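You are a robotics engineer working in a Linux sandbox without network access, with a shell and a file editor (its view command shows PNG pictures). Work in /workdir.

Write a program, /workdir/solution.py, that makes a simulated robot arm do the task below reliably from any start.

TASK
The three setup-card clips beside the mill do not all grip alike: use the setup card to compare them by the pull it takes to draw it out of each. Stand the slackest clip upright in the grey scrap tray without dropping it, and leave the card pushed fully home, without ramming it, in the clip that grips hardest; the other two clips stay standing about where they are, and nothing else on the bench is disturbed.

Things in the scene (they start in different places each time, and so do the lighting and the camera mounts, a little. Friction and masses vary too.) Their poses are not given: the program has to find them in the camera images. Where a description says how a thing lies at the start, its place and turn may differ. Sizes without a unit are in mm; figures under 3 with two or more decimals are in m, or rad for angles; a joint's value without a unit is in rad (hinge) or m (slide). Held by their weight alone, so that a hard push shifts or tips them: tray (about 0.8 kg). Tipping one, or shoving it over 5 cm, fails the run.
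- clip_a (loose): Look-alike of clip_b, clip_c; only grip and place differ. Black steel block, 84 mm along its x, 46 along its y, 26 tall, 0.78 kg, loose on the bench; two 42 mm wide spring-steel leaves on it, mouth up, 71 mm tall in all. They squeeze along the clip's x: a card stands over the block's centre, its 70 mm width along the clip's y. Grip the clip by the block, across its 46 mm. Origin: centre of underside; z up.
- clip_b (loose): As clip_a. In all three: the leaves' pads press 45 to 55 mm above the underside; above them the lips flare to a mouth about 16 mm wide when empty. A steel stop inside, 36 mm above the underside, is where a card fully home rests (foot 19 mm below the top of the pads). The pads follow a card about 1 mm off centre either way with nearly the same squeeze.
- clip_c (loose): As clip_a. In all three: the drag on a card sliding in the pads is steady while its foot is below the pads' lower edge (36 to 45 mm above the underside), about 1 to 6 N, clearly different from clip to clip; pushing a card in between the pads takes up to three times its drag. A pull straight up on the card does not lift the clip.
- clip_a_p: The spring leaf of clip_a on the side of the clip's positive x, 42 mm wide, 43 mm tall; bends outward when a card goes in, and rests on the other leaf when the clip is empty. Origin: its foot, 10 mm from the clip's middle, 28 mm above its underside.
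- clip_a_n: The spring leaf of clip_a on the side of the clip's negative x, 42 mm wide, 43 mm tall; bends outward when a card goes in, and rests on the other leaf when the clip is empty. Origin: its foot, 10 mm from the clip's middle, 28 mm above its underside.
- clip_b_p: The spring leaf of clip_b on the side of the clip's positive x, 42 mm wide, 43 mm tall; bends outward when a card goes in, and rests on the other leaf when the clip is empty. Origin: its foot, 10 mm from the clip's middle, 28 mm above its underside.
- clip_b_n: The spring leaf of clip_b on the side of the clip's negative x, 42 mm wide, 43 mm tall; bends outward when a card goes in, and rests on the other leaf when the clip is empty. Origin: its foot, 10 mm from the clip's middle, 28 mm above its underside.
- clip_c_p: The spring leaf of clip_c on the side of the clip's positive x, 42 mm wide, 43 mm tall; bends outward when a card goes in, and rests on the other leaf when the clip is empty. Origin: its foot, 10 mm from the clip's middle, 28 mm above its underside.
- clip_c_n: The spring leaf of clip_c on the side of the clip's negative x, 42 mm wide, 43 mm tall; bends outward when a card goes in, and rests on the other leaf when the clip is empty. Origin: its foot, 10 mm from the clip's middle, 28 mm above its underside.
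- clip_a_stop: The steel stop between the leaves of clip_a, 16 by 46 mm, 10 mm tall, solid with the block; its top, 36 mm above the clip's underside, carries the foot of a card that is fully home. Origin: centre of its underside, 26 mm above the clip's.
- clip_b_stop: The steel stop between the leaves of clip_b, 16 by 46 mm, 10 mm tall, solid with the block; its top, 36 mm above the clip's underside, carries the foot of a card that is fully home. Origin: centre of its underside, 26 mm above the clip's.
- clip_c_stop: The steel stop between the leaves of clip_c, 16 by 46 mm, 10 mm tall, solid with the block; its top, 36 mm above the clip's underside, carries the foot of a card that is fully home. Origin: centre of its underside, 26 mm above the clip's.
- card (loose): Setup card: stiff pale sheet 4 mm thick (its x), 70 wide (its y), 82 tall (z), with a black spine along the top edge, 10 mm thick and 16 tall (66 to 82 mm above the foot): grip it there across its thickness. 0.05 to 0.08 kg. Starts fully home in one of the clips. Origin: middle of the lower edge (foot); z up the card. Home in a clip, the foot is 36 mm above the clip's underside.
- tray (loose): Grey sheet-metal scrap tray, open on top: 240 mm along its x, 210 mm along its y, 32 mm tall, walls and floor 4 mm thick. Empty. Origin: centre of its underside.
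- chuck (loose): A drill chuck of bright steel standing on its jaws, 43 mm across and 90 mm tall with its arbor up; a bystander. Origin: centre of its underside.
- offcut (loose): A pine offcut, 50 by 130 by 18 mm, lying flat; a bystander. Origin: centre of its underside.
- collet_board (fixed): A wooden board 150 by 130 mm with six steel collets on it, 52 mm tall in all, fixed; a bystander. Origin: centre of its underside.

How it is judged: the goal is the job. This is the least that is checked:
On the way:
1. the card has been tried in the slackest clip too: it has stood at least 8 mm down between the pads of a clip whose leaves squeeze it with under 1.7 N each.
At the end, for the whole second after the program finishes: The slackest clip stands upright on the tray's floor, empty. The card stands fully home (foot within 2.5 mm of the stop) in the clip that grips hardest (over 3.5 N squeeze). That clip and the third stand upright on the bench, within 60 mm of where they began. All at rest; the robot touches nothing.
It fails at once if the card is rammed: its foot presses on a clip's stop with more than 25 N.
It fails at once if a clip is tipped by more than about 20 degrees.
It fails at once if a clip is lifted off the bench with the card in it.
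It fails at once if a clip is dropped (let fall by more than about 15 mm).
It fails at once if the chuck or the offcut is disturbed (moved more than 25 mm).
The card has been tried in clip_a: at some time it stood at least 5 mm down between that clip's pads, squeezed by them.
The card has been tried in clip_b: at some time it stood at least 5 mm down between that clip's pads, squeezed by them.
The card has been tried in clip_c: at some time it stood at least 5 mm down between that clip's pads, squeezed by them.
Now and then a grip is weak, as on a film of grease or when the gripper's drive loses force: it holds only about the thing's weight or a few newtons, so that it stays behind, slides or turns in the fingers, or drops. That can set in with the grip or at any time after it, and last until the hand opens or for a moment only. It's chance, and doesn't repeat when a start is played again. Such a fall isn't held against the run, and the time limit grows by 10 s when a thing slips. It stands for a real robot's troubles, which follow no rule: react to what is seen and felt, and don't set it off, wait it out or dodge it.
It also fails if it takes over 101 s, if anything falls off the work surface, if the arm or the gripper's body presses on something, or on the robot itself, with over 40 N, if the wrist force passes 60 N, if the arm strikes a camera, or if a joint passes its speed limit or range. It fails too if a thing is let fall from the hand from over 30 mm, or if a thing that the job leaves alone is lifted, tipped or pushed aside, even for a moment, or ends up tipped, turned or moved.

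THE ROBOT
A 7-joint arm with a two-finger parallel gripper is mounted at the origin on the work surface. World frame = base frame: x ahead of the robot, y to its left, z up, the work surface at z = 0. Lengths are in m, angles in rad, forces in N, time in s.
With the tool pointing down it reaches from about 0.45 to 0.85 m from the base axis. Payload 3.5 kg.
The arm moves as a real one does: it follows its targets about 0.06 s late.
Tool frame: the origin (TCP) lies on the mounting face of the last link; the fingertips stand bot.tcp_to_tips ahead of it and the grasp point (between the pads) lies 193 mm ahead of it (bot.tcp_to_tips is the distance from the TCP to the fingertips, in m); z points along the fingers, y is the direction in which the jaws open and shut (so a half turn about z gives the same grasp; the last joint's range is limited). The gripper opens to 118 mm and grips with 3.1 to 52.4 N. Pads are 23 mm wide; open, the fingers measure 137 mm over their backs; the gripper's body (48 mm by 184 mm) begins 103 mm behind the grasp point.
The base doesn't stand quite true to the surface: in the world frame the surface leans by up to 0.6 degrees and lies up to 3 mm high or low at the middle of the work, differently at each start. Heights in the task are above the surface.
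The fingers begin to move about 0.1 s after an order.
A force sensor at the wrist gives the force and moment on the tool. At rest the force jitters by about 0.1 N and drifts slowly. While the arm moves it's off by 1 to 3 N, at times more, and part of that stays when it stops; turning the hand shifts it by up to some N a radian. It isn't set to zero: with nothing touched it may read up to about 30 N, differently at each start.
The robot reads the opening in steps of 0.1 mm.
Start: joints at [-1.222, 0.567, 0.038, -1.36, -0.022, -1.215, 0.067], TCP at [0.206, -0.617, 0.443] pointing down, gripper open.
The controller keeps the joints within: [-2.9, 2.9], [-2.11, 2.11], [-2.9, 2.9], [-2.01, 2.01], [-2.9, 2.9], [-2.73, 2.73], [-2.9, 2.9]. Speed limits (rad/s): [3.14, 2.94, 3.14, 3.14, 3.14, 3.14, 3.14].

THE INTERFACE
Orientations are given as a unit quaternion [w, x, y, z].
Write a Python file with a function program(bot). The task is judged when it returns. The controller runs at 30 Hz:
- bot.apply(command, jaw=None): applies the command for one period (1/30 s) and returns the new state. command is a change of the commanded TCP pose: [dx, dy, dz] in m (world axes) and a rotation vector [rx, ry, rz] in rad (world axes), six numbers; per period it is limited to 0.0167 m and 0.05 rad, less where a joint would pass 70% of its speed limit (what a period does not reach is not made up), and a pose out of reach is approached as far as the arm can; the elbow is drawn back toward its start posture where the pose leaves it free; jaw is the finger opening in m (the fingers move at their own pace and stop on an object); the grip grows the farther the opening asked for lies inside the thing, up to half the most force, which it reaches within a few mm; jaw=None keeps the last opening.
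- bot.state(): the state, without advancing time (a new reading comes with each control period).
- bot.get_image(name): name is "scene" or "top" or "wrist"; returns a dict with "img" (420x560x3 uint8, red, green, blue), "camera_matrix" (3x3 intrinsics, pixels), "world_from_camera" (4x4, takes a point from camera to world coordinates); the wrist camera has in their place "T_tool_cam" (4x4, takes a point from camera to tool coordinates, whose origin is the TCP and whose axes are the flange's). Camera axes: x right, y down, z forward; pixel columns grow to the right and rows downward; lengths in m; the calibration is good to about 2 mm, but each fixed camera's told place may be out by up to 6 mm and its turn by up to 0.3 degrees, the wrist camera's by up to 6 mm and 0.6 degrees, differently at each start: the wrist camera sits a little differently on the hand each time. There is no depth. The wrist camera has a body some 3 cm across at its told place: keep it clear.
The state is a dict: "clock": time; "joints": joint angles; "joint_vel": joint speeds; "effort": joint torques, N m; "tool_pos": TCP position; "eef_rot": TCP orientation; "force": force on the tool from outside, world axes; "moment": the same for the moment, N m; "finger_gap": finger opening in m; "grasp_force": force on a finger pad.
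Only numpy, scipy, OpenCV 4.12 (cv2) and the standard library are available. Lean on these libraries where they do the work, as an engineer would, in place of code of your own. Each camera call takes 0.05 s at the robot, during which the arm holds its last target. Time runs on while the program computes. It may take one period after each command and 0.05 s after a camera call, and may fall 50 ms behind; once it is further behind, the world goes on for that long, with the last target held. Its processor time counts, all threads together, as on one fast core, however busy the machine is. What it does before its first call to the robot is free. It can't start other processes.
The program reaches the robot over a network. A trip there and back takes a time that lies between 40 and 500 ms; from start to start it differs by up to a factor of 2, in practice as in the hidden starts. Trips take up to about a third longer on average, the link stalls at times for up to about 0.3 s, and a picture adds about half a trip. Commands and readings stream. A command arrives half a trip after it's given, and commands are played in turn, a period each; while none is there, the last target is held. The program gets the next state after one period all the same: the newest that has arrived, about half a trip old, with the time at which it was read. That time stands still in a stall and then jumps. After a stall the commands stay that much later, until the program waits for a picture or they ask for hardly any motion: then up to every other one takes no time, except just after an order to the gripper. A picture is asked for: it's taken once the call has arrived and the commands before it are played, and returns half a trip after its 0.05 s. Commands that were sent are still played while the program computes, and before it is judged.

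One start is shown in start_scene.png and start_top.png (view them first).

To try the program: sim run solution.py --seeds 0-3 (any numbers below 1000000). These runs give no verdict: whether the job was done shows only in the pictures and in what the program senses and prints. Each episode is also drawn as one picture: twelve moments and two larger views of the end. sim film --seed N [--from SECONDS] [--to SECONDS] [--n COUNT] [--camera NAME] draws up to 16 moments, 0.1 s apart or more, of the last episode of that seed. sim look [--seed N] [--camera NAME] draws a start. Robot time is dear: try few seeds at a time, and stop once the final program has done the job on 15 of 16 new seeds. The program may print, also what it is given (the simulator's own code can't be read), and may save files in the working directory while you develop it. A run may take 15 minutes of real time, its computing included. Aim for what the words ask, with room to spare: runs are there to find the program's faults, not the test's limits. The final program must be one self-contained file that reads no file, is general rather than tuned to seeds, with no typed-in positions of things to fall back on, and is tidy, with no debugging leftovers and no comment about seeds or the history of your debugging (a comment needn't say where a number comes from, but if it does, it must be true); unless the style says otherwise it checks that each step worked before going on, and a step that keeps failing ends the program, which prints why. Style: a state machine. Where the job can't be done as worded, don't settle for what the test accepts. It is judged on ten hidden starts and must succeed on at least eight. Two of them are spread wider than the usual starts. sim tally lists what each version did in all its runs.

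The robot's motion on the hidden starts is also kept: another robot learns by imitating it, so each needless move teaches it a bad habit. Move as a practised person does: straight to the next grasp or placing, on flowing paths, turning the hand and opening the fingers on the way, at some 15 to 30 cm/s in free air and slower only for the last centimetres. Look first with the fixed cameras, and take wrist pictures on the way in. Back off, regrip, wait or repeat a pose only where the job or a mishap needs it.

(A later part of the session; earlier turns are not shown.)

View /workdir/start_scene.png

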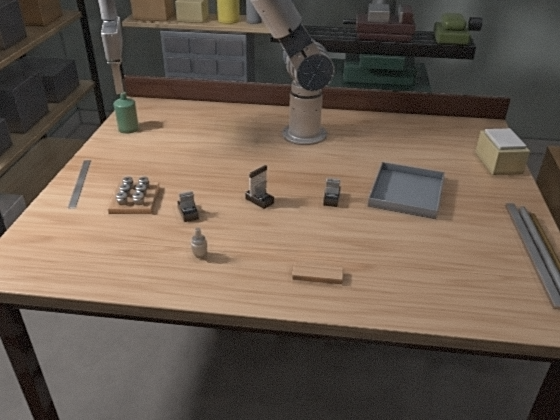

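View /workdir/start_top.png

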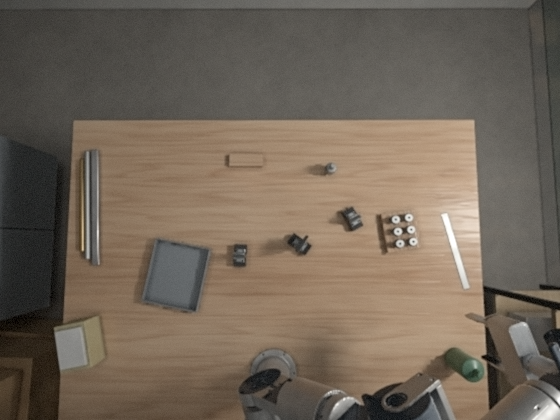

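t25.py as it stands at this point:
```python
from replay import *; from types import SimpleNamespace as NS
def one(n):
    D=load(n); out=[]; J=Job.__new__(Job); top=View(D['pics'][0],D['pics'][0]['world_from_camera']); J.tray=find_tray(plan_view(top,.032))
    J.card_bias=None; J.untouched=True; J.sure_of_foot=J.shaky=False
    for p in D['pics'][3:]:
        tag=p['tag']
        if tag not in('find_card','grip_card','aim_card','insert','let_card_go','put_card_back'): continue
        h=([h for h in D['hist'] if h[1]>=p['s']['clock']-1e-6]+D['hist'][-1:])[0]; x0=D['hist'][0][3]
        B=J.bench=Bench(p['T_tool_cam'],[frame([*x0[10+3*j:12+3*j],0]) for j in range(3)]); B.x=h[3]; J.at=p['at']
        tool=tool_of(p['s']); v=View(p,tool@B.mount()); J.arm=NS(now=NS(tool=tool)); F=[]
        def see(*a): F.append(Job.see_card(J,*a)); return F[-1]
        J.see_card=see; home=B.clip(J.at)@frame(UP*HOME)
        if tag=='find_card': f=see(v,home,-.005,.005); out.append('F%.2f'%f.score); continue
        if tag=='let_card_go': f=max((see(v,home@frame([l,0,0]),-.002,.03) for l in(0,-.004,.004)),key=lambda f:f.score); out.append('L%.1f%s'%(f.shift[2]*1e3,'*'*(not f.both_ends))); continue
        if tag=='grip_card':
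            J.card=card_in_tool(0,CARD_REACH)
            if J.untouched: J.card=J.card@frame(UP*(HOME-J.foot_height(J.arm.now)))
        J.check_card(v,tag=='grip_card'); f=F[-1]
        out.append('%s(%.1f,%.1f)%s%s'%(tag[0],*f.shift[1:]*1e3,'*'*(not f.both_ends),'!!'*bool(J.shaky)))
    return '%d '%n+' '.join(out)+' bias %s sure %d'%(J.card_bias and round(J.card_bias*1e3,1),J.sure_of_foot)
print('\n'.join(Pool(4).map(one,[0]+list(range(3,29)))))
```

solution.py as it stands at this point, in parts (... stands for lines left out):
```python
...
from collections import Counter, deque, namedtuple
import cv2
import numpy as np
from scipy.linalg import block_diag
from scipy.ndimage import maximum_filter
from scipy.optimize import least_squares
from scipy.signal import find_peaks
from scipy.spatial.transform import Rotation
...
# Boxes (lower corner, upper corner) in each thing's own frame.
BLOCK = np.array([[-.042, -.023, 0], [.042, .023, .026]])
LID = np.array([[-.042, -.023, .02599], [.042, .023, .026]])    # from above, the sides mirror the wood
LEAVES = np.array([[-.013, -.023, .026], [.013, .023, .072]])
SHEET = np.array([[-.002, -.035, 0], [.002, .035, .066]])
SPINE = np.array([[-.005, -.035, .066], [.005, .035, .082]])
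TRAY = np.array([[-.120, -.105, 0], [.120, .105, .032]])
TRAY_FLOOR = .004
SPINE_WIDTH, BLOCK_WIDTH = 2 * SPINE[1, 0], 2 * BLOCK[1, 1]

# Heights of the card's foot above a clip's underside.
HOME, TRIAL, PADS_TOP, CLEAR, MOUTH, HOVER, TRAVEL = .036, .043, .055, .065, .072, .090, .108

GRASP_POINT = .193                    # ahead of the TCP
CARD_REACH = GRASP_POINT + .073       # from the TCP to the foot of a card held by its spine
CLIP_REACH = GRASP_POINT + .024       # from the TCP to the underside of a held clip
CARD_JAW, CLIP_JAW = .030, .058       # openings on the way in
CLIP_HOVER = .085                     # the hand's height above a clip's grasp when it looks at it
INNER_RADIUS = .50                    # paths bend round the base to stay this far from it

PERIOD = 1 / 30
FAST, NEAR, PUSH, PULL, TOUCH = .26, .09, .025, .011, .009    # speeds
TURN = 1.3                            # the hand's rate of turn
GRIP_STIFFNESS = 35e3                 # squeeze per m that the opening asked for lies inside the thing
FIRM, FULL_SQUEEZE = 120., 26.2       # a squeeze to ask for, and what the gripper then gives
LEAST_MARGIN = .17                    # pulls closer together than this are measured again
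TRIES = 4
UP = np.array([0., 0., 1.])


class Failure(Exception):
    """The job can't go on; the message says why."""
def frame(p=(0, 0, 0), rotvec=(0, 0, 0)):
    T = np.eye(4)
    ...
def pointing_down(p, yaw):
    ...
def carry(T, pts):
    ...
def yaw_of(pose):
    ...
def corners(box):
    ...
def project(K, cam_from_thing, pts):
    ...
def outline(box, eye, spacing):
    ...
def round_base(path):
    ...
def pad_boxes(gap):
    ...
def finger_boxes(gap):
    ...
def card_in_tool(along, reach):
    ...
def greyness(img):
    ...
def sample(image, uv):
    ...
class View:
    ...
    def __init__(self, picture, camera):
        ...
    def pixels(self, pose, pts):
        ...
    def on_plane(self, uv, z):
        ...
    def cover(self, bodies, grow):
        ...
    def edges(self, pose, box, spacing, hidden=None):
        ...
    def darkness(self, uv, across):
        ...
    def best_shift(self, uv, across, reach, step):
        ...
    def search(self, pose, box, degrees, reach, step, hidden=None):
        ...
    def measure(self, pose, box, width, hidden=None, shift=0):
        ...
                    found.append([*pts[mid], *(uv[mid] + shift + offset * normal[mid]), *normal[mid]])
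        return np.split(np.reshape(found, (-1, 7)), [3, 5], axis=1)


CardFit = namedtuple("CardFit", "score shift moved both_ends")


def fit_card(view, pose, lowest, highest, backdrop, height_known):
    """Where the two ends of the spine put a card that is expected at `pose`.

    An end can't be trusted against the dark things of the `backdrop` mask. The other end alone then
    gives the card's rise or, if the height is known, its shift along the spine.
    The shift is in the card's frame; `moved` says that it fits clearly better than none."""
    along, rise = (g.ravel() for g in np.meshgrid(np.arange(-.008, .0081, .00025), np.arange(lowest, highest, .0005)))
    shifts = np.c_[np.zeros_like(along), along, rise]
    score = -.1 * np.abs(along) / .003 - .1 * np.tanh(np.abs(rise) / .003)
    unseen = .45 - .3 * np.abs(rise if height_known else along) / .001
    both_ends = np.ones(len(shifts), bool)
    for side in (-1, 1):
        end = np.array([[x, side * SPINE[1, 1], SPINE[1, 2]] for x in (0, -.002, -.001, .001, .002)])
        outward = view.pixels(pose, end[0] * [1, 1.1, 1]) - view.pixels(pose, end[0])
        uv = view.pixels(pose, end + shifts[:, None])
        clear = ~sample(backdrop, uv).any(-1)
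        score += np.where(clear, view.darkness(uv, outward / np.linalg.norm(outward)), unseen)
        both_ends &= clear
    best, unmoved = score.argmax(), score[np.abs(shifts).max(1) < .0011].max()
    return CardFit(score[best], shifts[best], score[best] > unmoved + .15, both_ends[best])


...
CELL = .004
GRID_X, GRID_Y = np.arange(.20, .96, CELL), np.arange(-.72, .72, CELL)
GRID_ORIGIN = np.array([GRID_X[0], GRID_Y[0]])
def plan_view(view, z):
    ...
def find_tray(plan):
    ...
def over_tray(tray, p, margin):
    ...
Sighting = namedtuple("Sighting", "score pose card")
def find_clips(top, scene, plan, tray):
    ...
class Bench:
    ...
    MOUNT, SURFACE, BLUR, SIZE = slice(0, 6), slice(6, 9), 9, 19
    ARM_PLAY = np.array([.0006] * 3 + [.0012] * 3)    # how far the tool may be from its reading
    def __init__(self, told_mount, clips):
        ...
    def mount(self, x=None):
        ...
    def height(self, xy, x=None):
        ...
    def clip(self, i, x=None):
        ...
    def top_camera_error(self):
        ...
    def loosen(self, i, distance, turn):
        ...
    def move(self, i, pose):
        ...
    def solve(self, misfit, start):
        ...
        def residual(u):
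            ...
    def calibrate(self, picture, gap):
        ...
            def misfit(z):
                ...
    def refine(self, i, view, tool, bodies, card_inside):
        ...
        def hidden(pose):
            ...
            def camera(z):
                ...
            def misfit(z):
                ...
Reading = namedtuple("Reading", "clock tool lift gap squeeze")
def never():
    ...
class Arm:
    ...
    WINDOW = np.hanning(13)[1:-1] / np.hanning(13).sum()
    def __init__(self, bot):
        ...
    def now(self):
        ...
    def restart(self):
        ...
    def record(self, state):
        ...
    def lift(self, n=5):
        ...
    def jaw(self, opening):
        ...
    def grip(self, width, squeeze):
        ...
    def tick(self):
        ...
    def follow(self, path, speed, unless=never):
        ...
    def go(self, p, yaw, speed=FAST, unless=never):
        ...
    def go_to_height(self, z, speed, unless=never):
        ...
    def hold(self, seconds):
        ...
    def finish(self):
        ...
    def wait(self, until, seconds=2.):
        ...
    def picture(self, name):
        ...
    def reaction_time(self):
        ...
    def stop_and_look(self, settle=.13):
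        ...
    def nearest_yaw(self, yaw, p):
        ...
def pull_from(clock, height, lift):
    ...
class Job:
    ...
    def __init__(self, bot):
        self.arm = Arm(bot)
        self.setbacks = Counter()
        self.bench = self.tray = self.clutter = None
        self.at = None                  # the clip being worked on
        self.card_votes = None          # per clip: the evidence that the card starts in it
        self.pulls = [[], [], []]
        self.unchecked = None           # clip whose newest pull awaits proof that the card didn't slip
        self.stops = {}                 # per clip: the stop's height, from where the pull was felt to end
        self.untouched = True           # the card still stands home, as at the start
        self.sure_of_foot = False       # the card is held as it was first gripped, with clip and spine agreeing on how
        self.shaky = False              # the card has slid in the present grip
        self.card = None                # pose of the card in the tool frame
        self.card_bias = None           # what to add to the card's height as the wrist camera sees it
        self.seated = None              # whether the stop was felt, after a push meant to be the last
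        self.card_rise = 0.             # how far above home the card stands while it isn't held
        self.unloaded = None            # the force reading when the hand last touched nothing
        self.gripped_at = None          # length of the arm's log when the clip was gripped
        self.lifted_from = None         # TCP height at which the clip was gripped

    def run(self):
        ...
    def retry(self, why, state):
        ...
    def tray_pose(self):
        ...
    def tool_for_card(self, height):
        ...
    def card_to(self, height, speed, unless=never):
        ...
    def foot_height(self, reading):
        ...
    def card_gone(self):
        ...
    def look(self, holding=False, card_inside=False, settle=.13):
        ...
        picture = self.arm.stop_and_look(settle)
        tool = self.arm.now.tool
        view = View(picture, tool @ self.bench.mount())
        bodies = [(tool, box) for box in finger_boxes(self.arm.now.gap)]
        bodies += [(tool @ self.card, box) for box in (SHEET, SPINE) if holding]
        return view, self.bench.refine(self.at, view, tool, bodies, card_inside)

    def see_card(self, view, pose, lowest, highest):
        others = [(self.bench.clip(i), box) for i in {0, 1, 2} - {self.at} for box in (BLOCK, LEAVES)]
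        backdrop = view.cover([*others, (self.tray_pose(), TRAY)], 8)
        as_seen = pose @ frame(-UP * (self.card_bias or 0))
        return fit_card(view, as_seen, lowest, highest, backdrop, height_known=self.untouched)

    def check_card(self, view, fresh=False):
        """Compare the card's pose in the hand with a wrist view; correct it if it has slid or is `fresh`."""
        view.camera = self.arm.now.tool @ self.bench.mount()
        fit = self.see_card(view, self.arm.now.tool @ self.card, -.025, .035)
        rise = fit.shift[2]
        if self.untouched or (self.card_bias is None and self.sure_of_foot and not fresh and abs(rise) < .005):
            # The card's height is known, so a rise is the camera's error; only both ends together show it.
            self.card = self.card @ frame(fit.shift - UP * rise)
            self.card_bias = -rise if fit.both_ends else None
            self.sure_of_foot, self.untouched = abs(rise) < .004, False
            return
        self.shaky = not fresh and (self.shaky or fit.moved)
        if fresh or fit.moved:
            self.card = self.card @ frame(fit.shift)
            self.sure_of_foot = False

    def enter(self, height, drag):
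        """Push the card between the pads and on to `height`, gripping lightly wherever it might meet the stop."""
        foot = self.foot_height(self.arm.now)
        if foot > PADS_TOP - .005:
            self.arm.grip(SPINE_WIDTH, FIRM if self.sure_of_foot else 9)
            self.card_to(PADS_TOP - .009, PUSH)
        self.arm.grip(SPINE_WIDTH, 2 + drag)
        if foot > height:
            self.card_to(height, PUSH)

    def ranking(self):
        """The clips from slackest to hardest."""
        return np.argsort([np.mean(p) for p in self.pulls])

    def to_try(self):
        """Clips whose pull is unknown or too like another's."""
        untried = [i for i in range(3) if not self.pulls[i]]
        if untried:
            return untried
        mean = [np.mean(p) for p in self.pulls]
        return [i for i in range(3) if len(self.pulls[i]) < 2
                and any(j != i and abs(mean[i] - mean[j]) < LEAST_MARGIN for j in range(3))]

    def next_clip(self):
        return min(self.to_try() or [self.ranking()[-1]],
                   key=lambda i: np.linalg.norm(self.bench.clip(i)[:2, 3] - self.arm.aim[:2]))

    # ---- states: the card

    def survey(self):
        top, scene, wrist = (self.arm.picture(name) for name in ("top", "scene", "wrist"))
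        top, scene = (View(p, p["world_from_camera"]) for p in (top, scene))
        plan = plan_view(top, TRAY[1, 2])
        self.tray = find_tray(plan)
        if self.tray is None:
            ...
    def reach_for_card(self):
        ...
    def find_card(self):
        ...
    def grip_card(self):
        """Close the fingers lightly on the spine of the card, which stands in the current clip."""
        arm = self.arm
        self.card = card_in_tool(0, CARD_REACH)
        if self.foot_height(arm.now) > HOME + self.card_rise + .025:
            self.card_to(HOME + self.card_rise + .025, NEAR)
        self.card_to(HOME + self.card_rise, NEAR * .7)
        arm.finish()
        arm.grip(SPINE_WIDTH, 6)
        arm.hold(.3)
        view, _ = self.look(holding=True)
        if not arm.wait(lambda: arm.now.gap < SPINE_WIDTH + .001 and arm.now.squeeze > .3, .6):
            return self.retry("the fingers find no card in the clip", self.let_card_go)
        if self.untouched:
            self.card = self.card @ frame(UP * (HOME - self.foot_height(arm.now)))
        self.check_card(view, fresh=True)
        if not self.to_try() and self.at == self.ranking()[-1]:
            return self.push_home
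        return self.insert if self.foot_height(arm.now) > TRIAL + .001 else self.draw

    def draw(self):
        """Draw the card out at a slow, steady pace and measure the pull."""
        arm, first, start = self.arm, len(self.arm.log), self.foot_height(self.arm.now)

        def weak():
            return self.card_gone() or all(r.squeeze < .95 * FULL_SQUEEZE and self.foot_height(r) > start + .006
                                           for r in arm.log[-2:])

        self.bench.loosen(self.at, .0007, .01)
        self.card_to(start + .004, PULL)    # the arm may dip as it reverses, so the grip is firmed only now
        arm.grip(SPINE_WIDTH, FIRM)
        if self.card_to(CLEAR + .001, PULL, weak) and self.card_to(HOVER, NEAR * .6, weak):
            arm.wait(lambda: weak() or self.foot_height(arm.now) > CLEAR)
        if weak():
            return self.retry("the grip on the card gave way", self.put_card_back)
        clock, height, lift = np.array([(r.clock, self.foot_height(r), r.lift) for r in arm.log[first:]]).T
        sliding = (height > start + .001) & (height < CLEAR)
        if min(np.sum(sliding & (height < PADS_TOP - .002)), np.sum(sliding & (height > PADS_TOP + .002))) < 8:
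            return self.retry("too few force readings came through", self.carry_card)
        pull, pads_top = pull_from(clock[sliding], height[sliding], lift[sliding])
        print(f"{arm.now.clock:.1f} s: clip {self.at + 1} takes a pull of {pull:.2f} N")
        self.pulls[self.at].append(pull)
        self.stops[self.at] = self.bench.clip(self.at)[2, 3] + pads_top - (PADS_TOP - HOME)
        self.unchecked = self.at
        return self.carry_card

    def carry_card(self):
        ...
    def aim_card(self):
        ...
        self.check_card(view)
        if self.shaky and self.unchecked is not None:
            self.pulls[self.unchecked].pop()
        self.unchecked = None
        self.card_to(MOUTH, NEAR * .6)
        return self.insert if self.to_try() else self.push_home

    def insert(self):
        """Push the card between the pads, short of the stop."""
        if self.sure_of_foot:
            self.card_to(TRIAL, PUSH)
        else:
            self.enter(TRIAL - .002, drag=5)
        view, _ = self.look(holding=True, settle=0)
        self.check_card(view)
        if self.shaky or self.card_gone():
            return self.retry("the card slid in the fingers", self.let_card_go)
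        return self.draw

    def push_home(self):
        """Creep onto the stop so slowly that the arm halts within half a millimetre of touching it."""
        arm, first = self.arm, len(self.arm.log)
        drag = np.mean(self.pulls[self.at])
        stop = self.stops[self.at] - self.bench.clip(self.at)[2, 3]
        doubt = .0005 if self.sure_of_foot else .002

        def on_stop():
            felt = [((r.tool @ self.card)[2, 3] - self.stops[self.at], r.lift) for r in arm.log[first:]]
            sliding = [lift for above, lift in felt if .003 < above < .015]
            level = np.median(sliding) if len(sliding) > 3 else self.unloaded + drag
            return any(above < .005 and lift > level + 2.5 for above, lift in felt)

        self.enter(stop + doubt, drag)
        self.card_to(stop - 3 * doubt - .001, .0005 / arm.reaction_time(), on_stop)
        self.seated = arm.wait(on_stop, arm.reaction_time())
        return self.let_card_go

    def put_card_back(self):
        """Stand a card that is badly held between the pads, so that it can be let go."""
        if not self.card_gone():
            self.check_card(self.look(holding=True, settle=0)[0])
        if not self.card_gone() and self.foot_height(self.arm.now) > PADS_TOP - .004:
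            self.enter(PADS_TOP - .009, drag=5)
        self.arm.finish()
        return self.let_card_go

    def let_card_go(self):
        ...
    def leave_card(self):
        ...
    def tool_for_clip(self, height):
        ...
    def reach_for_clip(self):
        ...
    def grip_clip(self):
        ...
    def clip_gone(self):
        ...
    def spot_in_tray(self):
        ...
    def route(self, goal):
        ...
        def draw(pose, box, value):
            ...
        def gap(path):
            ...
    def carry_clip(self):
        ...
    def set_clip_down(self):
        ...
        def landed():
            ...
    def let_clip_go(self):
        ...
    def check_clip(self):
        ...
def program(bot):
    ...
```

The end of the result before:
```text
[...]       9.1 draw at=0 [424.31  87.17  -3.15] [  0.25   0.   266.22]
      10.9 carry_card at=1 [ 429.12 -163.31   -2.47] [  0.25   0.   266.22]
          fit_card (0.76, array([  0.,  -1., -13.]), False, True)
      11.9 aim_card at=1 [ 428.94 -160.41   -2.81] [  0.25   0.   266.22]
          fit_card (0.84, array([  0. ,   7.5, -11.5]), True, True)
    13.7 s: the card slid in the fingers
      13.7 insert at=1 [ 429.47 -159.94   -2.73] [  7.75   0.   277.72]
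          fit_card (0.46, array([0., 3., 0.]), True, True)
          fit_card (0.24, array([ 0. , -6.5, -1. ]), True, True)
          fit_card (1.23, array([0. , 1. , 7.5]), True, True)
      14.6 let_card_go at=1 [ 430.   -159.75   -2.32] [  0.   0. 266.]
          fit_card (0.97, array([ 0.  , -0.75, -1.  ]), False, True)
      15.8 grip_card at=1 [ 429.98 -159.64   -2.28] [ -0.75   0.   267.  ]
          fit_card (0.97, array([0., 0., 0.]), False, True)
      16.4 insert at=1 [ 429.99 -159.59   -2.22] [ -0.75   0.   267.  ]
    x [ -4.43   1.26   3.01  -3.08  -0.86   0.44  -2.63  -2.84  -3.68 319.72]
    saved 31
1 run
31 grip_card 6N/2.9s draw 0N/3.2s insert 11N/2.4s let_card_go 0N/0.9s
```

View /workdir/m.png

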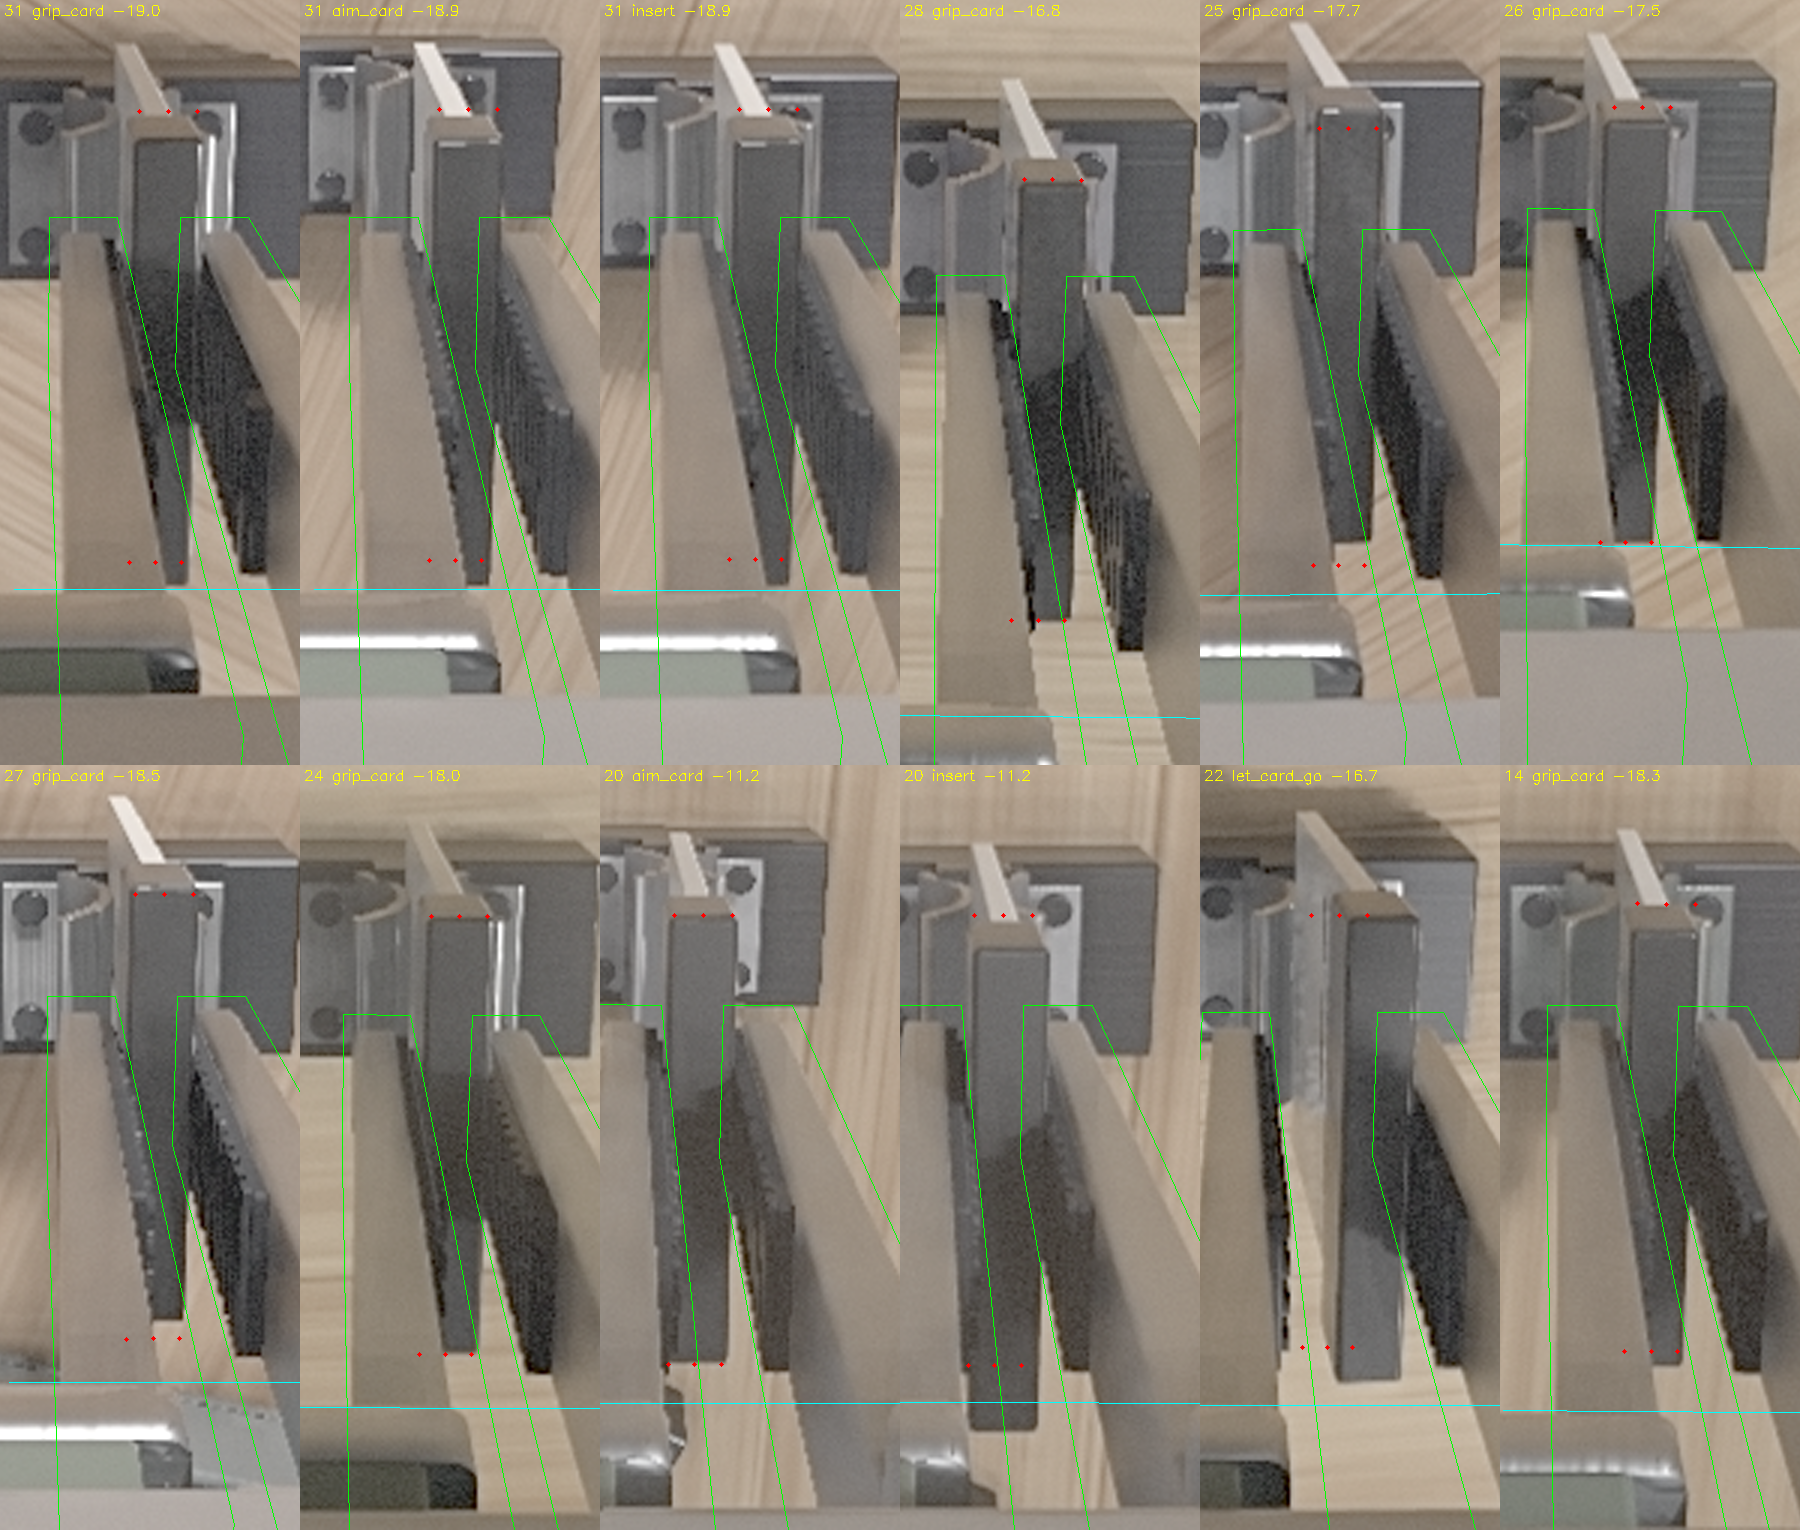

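```bash
cd /workdir && cp solution.py sol_v22.py && python3 - <<'E'
s=open('solution.py').read()
def rep(a,b):
    global s
    assert s.count(a)==1,a
    s=s.replace(a,b)
rep('''TRAY_FLOOR = .004
''','''HAND_FACE = np.array([[-.024, -.092, .085], [.024, .092, .090]])    # front of the gripper's body, in the tool frame
TRAY_FLOOR = .004
''')
rep('''    An end can't be trusted against the dark things of the `backdrop` mask. The other end alone then
    gives the card's rise or, if the height is known, its shift along the spine.
''','''    A finger may hide the middle of an end, so the corner away from the camera counts as well.
    An end that lies in the `blind` mask can't be made out; the other end alone then gives the card's
    rise or, if the height is known, its shift along the spine.
''')
rep("lowest, highest, backdrop, height_known):","lowest, highest, blind, height_known):")
rep('''    for side in (-1, 1):
        end = np.array([[x, side * SPINE[1, 1], SPINE[1, 2]] for x in (0, -.002, -.001, .001, .002)])
        outward = view.pixels(pose, end[0] * [1, 1.1, 1]) - view.pixels(pose, end[0])
        uv = view.pixels(pose, end + shifts[:, None])
        clear = ~sample(backdrop, uv).any(-1)
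        score += np.where(clear, view.darkness(uv, outward / np.linalg.norm(outward)), unseen)
        both_ends &= clear
''','''    away = -np.sign(np.linalg.solve(pose, view.camera)[0, 3])
    runs = np.array([np.linspace(-.002, .002, 4), away * np.linspace(.0025, .004, 4)])[..., None] * [1, 0, 0]
    for side in (-1, 1):
        end = SPINE[1] * [0, side, 1]
        outward = view.pixels(pose, end * [1, 1.1, 1]) - view.pixels(pose, end)
        uv = view.pixels(pose, end + runs + shifts[:, None, None])
        clear = ~sample(blind, uv).any((1, 2))
        score += np.where(clear, view.darkness(uv, outward / np.linalg.norm(outward)).max(1), unseen)
        both_ends &= clear
''')
a=s.index("    def see_card("); b=s.index("    def ranking(")
s=s[:a]+'''    def see_card(self, view, pose, lowest, highest):
        """Fit the card in a wrist view. Its black spine doesn't show behind the hand or against dark things."""
        others = [(self.bench.clip(i), box) for i in {0, 1, 2} - {self.at} for box in (BLOCK, LEAVES)]
        blind = view.cover([*others, (self.tray_pose(), TRAY)], 8) | view.cover([(self.arm.now.tool, HAND_FACE)], 1)
        as_seen = pose @ frame(-UP * (self.card_bias or 0))
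        return fit_card(view, as_seen, lowest, highest, blind, height_known=self.on_stop)

    def check_card(self, view, fresh=False):
        """Compare the card's pose in the hand with a wrist view; correct it if it has slid or is `fresh`."""
        tool = self.arm.now.tool
        view.camera = tool @ self.bench.mount()
        if self.on_stop:
            self.card = self.card @ frame(UP * (HOME - self.foot_height(self.arm.now)))
        fit = self.see_card(view, tool @ self.card, *((-.008, .008) if self.on_stop else (-.025, .035)))
        rise = fit.shift[2]
        if self.on_stop or (self.card_bias is None and self.sure_of_foot and not fresh and abs(rise) < .005):
            # The card's height is known, so a rise is the camera's error; only both ends together show it.
            self.card = self.card @ frame(fit.shift - UP * rise)
            if fit.both_ends:
                self.card_bias = (self.card_bias or 0) - rise
            self.sure_of_foot, self.on_stop = abs(rise) < .004, False
            return
        self.shaky = not fresh and (self.shaky or fit.moved)
        if fresh or fit.moved:
            self.card = self.card @ frame(fit.shift)
            self.sure_of_foot = False

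    def enter(self, height, drag):
        """Push the card between the pads and on to `height`, gripping lightly wherever it might meet the stop."""
        foot = self.foot_height(self.arm.now)
        if foot > PADS_TOP - .005:
            self.arm.grip(SPINE_WIDTH, FIRM if self.sure_of_foot else 9)
            self.card_to(PADS_TOP - .009, PUSH)
        self.arm.grip(SPINE_WIDTH, 2 + drag)
        if foot > height:
            self.card_to(height, PUSH)

    def feel_for_stop(self, stop, doubt, drag, speed):
        """Lower the card onto the stop, expected at height `stop` give or take `doubt`; False if it isn't felt."""
        arm, first, start = self.arm, len(self.arm.log), self.foot_height(self.arm.now) - stop

        def touched():
            felt = [(self.foot_height(r) - stop, r.lift) for r in arm.log[first:]]
            sliding = [lift for above, lift in felt if .003 < above < min(.015, start - .002)]
            level = np.median(sliding) if len(sliding) > 3 else self.unloaded + drag
            return any(above < .005 and lift > level + 2.5 for above, lift in felt)

        self.enter(stop + doubt, drag)
        self.card_to(stop - 3 * doubt - .001, speed, touched)
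        return arm.wait(touched, arm.reaction_time())

'''+s[b:]
rep("self.untouched = True           # the card still stands home, as at the start","self.on_stop = True             # the card is known to stand home: at the start, or by feel")
rep("# the card is held as it was first gripped, with clip and spine agreeing on how","# the card hasn't slid or been let go since it was held on a stop")
rep('''        if self.untouched:
            self.card = self.card @ frame(UP * (HOME - self.foot_height(arm.now)))
        self.check_card(view, fresh=True)
''','''        at_home = self.on_stop
        self.check_card(view, fresh=True)
''')
rep("return self.insert if self.foot_height(arm.now) > TRIAL + .001 else self.draw","return self.draw if at_home else self.insert")
a=s.index("    def insert("); b=s.index("    def put_card_back(")
s=s[:a]+'''    def insert(self):
        """Push the card between the pads: short of the stop or, to learn where its foot is, gently onto it."""
        if self.sure_of_foot:
            self.card_to(TRIAL, PUSH)
        elif self.shaky:
            self.enter(TRIAL, MOST_DRAG)
        elif self.feel_for_stop(HOME, .003, MOST_DRAG, TOUCH * .6):
            self.on_stop = True
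        else:
            return self.retry("the stop wasn't felt", self.let_card_go)
        view, _ = self.look(holding=True, settle=.13 if self.on_stop else 0)
        self.check_card(view)
        if self.shaky or self.card_gone():
            return self.retry("the card slid in the fingers", self.let_card_go)
        return self.draw

    def push_home(self):
        """Creep onto the stop so slowly that the arm halts within half a millimetre of touching it."""
        stop = self.stops[self.at] - self.bench.clip(self.at)[2, 3]
        doubt = .0005 if self.sure_of_foot else .002
        self.seated = self.feel_for_stop(stop, doubt, np.mean(self.pulls[self.at]), .0005 / self.arm.reaction_time())
        return self.let_card_go

'''+s[b:]
rep("self.enter(PADS_TOP - .009, drag=5)","self.enter(PADS_TOP - .009, MOST_DRAG)")
rep('''LEAST_MARGIN = .17 ''','''LEAST_DRAG, MOST_DRAG = .08, 3.5      # less counts as none; what a light grip allows for in an untried clip
LEAST_MARGIN = .17 ''')
rep('''        print(f"{arm.now.clock:.1f} s: clip {self.at + 1} takes''','''        if pull < LEAST_DRAG:
            self.sure_of_foot = False
            return self.retry("no drag was felt", self.aim_card)
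        print(f"{arm.now.clock:.1f} s: clip {self.at + 1} takes''')
open('solution.py','w').write(s)
E
python3 -m pyflakes solution.py; awk 'length>120{print FNR" "length}' solution.py
sed -i 's/J.untouched=True/J.on_stop=True/; /if J.untouched: J.card/d; s/range(3,29))/range(3,29))+[30,31]/' t25.py; time python3 t25.py
```

```text
0 F1.43 g(3.3,-2.0) a(0.5,0.5) i(0.5,0.5) a(0.3,0.5) i(0.0,0.0) a(0.5,0.5) bias 2.0 sure 1
3 F1.08 g(-1.0,0.0) a(0.0,0.0) i(0.0,0.0) a(0.0,0.0) i(0.0,0.0) a(0.0,0.0) bias -0.0 sure 1
4 F1.02 g(0.3,-2.5) a(0.0,0.0) i(0.0,0.0) a(0.0,0.0) i(0.0,0.0) a(0.0,0.0) g(0.3,2.0) bias 2.5 sure 0
5 F1.31 g(-1.2,-1.0) a(0.0,0.5) i(0.0,0.0) a(0.0,0.5) i(0.0,0.0) a(0.0,0.0) i(0.0,0.5) a(0.0,0.5) bias 1.0 sure 1
6 F1.20 g(-3.0,-2.0) a(-0.2,0.0) i(0.0,0.0) a(0.0,0.0) i(0.0,0.0) a(0.0,0.0) i(0.0,0.0) a(0.0,0.0) i(0.0,0.0) a(0.0,0.0) bias 2.0 sure 1
7 F1.16 g(-1.5,0.0)* a(0.0,0.0)* i(0.0,0.0)* a(0.0,0.0)* i(0.0,0.0)* a(0.0,0.0)* bias None sure 1
8 F1.42 g(0.5,-0.5) a(0.0,0.0) i(0.0,0.0) a(0.0,0.0) i(0.0,0.0) a(0.0,0.0) bias 0.5 sure 1
9 F1.30 g(-2.7,-0.5) a(0.0,27.0)* i(0.0,0.5)* a(0.0,0.0) i(0.0,0.0) a(0.0,0.5)* bias 0.5 sure 1
10 F1.25 g(1.3,-4.5) a(0.0,-5.0)*!! g(0.0,6.5)* a(-2.2,-5.5)!! i(0.0,0.0)!! a(1.3,1.5)!! i(1.0,1.5)!! a(1.0,1.5)!! bias 4.5 sure 0
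11 F1.10 g(-3.7,-1.5) a(-0.5,-4.0)!! g(-2.2,-0.5) a(0.0,2.0) i(0.0,2.0) a(0.0,1.5)* i(0.0,1.5)* a(0.0,2.0) bias 1.5 sure 0
12 F1.03 g(-1.0,-0.5) a(0.0,0.0) i(0.0,0.0) a(0.0,0.0) i(0.0,0.0) a(0.0,0.0) bias 0.5 sure 1
13 F1.05 g(-1.7,-2.0) a(0.0,0.0) i(0.0,0.0) a(0.0,0.0) i(0.0,0.0) a(0.0,0.0) L3.0 bias 2.0 sure 1
14 F0.97 g(-4.0,-2.0) a(0.0,0.0) i(0.0,0.0) a(0.0,0.0) i(0.0,0.0) a(0.0,0.0) L1.5 bias 2.0 sure 1
15 F1.11 g(1.8,-3.0) a(1.0,1.5) i(1.0,1.5) p(0.5,-3.5)!! L8.5 g(1.0,-1.0) i(0.0,0.0) a(0.0,0.0) i(0.0,0.0) a(0.0,0.0) L2.5 bias 3.0 sure 0
16 F1.35 g(2.8,-2.5) a(0.0,0.0) i(0.0,0.0) a(-1.7,-2.0) i(-1.7,-2.0) a(0.0,0.0) L0.0 bias 2.5 sure 1
17 F0.97 g(-3.7,-0.5) a(0.0,21.0)*!! i(0.0,-2.5)*!! L11.0 g(0.0,11.5)* L0.5 bias 0.5 sure 0
18 F0.78 g(6.0,7.5) p(0.0,13.5)*!! L28.5 bias -7.5 sure 0
19 F0.98 g(-4.2,-0.5) p(0.0,33.0)*!! L25.5 bias 0.5 sure 0
20 F0.97 g(-4.2,-1.0) p(0.0,33.5)*!! L2.5 g(-2.0,0.0) a(0.0,0.0)* i(0.0,17.5)*!! L0.0 g(-1.2,-0.5) i(0.0,0.0) a(0.0,0.0) i(0.0,0.0) a(0.0,0.0) L21.0* bias 1.0 sure 0
21 F0.93 g(5.5,0.0)* a(0.0,0.0)* i(2.5,12.5)!! a(0.0,0.5)!! i(0.5,1.0)!! a(1.8,3.0)!! L22.0 bias None sure 0
22 F0.94 g(5.5,0.0)* a(0.0,0.0)* i(2.5,12.5)!! a(0.0,0.5)!! i(0.5,1.0)!! a(4.5,7.0)!! L22.5 g(2.0,-4.0) L-1.5 bias None sure 0
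23 F1.19 g(-1.0,-6.5) a(2.5,3.5)!! i(0.0,0.0)!! a(-0.2,0.0)!! i(-0.2,0.0)!! a(0.0,0.0)!! L6.0 bias 6.5 sure 0
24 F1.04 g(-0.2,-1.5) a(0.0,0.0) i(0.0,0.0) a(0.0,0.0)* i(0.0,0.0)* a(0.0,0.0) L0.0 bias 1.5 sure 1
25 F1.21 g(1.3,-5.0) bias 5.0 sure 0
26 F1.28 g(-2.5,-3.0) bias 3.0 sure 1
27 F1.26 g(-0.7,-5.0) bias 5.0 sure 0
28 F1.35 g(-0.2,-0.5) a(0.0,0.0)* i(0.0,0.0)* a(-0.2,-1.0) i(-0.2,-0.5) bias 0.5 sure 1
30 F1.33 g(-0.5,-1.0) a(0.0,0.0)* i(0.0,0.0)* L7.5* g(0.0,-1.5)* a(-0.7,-2.5) i(-0.7,-2.5) a(-0.7,-2.5) L-2.0 bias 1.0 sure 0
31 F1.32 g(-3.7,0.0) a(-1.2,-1.5) i(0.3,0.5) L17.5 g(-2.7,-2.5) i(0.0,23.0)* bias -0.0 sure 0

real	0m2.417s
user	0m5.432s
sys	0m0.600s
```

```bash
cd /workdir && python3 - <<'E'
s=open('solution.py').read()
def rep(a,b):
    global s
    assert s.count(a)==1,a
    s=s.replace(a,b)
rep('''    away = -np.sign(np.linalg.solve(pose, view.camera)[0, 3])
    runs = np.array([np.linspace(-.002, .002, 4), away * np.linspace(.0025, .004, 4)])[..., None] * [1, 0, 0]
    for side in (-1, 1):
        end = SPINE[1] * [0, side, 1]
''','''    away = -np.sign(np.linalg.solve(pose, view.camera)[:2, 3])
    middle, corner = np.linspace(-.002, .002, 5), away[0] * np.linspace(.0025, .004, 5)
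    for side, runs in ((-away[1], [middle]), (away[1], [middle, corner])):
        end, runs = SPINE[1] * [0, side, 1], np.multiply.outer(runs, [1, 0, 0])
''')
rep("A finger may hide the middle of an end, so the corner away from the camera counts as well.","A finger may hide the middle of the end that is farther from the camera, so its corner counts as well.")
open('solution.py','w').write(s)
E
python3 t25.py
```

```text
0 F1.39 g(3.3,-2.0) a(0.5,0.5) i(0.5,0.5) a(0.0,0.0) i(0.0,0.0) a(0.5,0.5) bias 2.0 sure 1
3 F1.08 g(-1.0,0.0) a(0.0,0.0) i(0.0,0.0) a(0.0,0.0) i(0.0,0.0) a(0.0,0.0) bias -0.0 sure 1
4 F1.03 g(0.3,-2.5) a(0.0,0.0) i(0.0,0.0) a(0.0,0.0) i(0.0,0.0) a(0.0,0.0) g(0.3,2.0) bias 2.5 sure 0
5 F1.30 g(-1.2,-1.0) a(0.0,0.5) i(0.0,0.0) a(0.0,0.5) i(0.0,0.0) a(0.0,0.0) i(0.0,0.5) a(0.0,0.5) bias 1.0 sure 1
6 F1.21 g(-3.0,-2.0) a(-0.2,0.0) i(0.0,0.0) a(0.0,0.0) i(0.0,0.0) a(0.0,0.0) i(0.0,0.0) a(0.0,0.0) i(0.0,0.0) a(0.0,0.0) bias 2.0 sure 1
7 F1.17 g(-1.5,0.0)* a(0.0,0.0)* i(0.0,0.0)* a(0.0,0.0)* i(0.0,0.0)* a(0.0,0.0)* bias None sure 1
8 F1.43 g(0.5,-0.5) a(0.0,0.0) i(0.0,0.0) a(0.0,0.0) i(0.0,0.0) a(0.0,0.0) bias 0.5 sure 1
9 F1.30 g(-2.7,-0.5) a(0.0,0.5)* i(0.0,0.5)* a(0.0,0.0) i(0.0,0.0) a(0.0,0.5)* bias 0.5 sure 1
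10 F1.25 g(1.3,-4.5) a(0.0,-5.0)*!! g(0.0,6.5)* a(-2.2,-5.5)!! i(0.0,0.0)!! a(1.3,1.5)!! i(1.0,1.5)!! a(1.0,1.5)!! bias 4.5 sure 0
11 F1.10 g(-3.7,-1.5) a(-0.5,-4.0)!! g(-2.2,-0.5) a(0.0,2.0) i(0.0,2.0) a(0.0,1.5)* i(0.0,1.5)* a(0.3,2.5) bias 1.5 sure 0
12 F1.03 g(-1.0,-0.5) a(0.0,0.0) i(0.0,0.0) a(0.0,0.0) i(0.0,0.0) a(0.0,0.0) bias 0.5 sure 1
13 F1.06 g(-1.7,-2.0) a(0.0,0.0) i(0.0,0.0) a(0.0,0.0) i(0.0,0.0) a(0.0,0.0) L3.0 bias 2.0 sure 1
14 F0.97 g(-4.0,-2.0) a(0.0,0.0) i(0.0,0.0) a(0.0,0.0) i(0.0,0.0) a(0.0,0.0) L1.5 bias 2.0 sure 1
15 F1.10 g(1.8,-3.0) a(1.0,1.5) i(1.0,1.5) p(0.8,-3.0)!! L8.5 g(1.0,-1.0) i(0.0,0.0) a(0.0,0.0) i(0.0,0.0) a(0.0,0.0) L2.5 bias 3.0 sure 0
16 F1.36 g(2.8,-2.5) a(0.0,0.0) i(0.0,0.0) a(-1.0,-1.0) i(0.0,0.0) a(0.0,0.0) L0.0 bias 2.5 sure 1
17 F0.95 g(-3.7,-0.5) a(0.0,0.0)* i(0.0,21.0)*!! L0.0 g(0.0,11.5)* L13.5* bias 0.5 sure 0
18 F0.77 g(-3.0,-6.5) p(2.3,6.0) L29.5 bias 6.5 sure 0
19 F0.94 g(-4.2,-0.5) p(3.5,0.5)!! L27.0 bias 0.5 sure 0
20 F0.94 g(-4.2,-1.0) p(3.5,0.5)!! L2.5 g(-2.0,0.0) a(0.0,0.0)* i(0.0,17.5)*!! L29.5* g(-1.2,0.0) i(0.0,0.0) a(0.0,-0.5) i(0.0,-0.5) a(0.0,-0.5) L21.0* bias 1.0 sure 0
21 F0.91 g(-2.2,0.0)* a(0.0,0.0)* i(-1.2,-4.5) a(1.5,2.5) i(1.5,2.5) a(1.5,2.5) L26.5 bias 4.5 sure 0
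22 F0.91 g(-2.2,0.0)* a(0.0,0.5)* i(-1.0,-3.5) a(1.3,1.5) i(1.3,1.5) a(1.3,1.5) L26.0 g(2.0,-0.5) L2.0 bias 3.5 sure 0
23 F1.12 g(1.8,-2.5) a(0.0,0.0) i(0.0,0.0) a(-0.5,-0.5) i(-0.2,0.0) a(0.0,0.0) L1.0 bias 2.5 sure 1
24 F1.04 g(-0.2,-1.5) a(0.0,0.0) i(0.0,0.0) a(0.0,0.0)* i(0.0,0.0)* a(0.0,0.0) L0.0 bias 1.5 sure 1
25 F1.12 g(1.3,-5.0) bias 5.0 sure 0
26 F1.28 g(-2.5,-3.0) bias 3.0 sure 1
27 F1.27 g(-0.7,-5.0) bias 5.0 sure 0
28 F1.35 g(-0.2,-0.5) a(0.0,0.5)* i(0.0,0.0)* a(-0.2,-1.0) i(-0.2,-0.5) bias 0.5 sure 1
30 F1.34 g(-0.5,-1.0) a(0.0,0.0)* i(0.0,0.0)* L7.5* g(0.0,-1.5)* a(-0.7,-2.5) i(-0.7,-2.5) a(-0.7,-2.5) L-0.5 bias 1.0 sure 0
31 F1.33 g(-3.5,0.5) a(0.0,0.0) i(0.0,0.0) L11.0 g(7.0,12.0) i(0.0,4.5)* bias -0.5 sure 0
```

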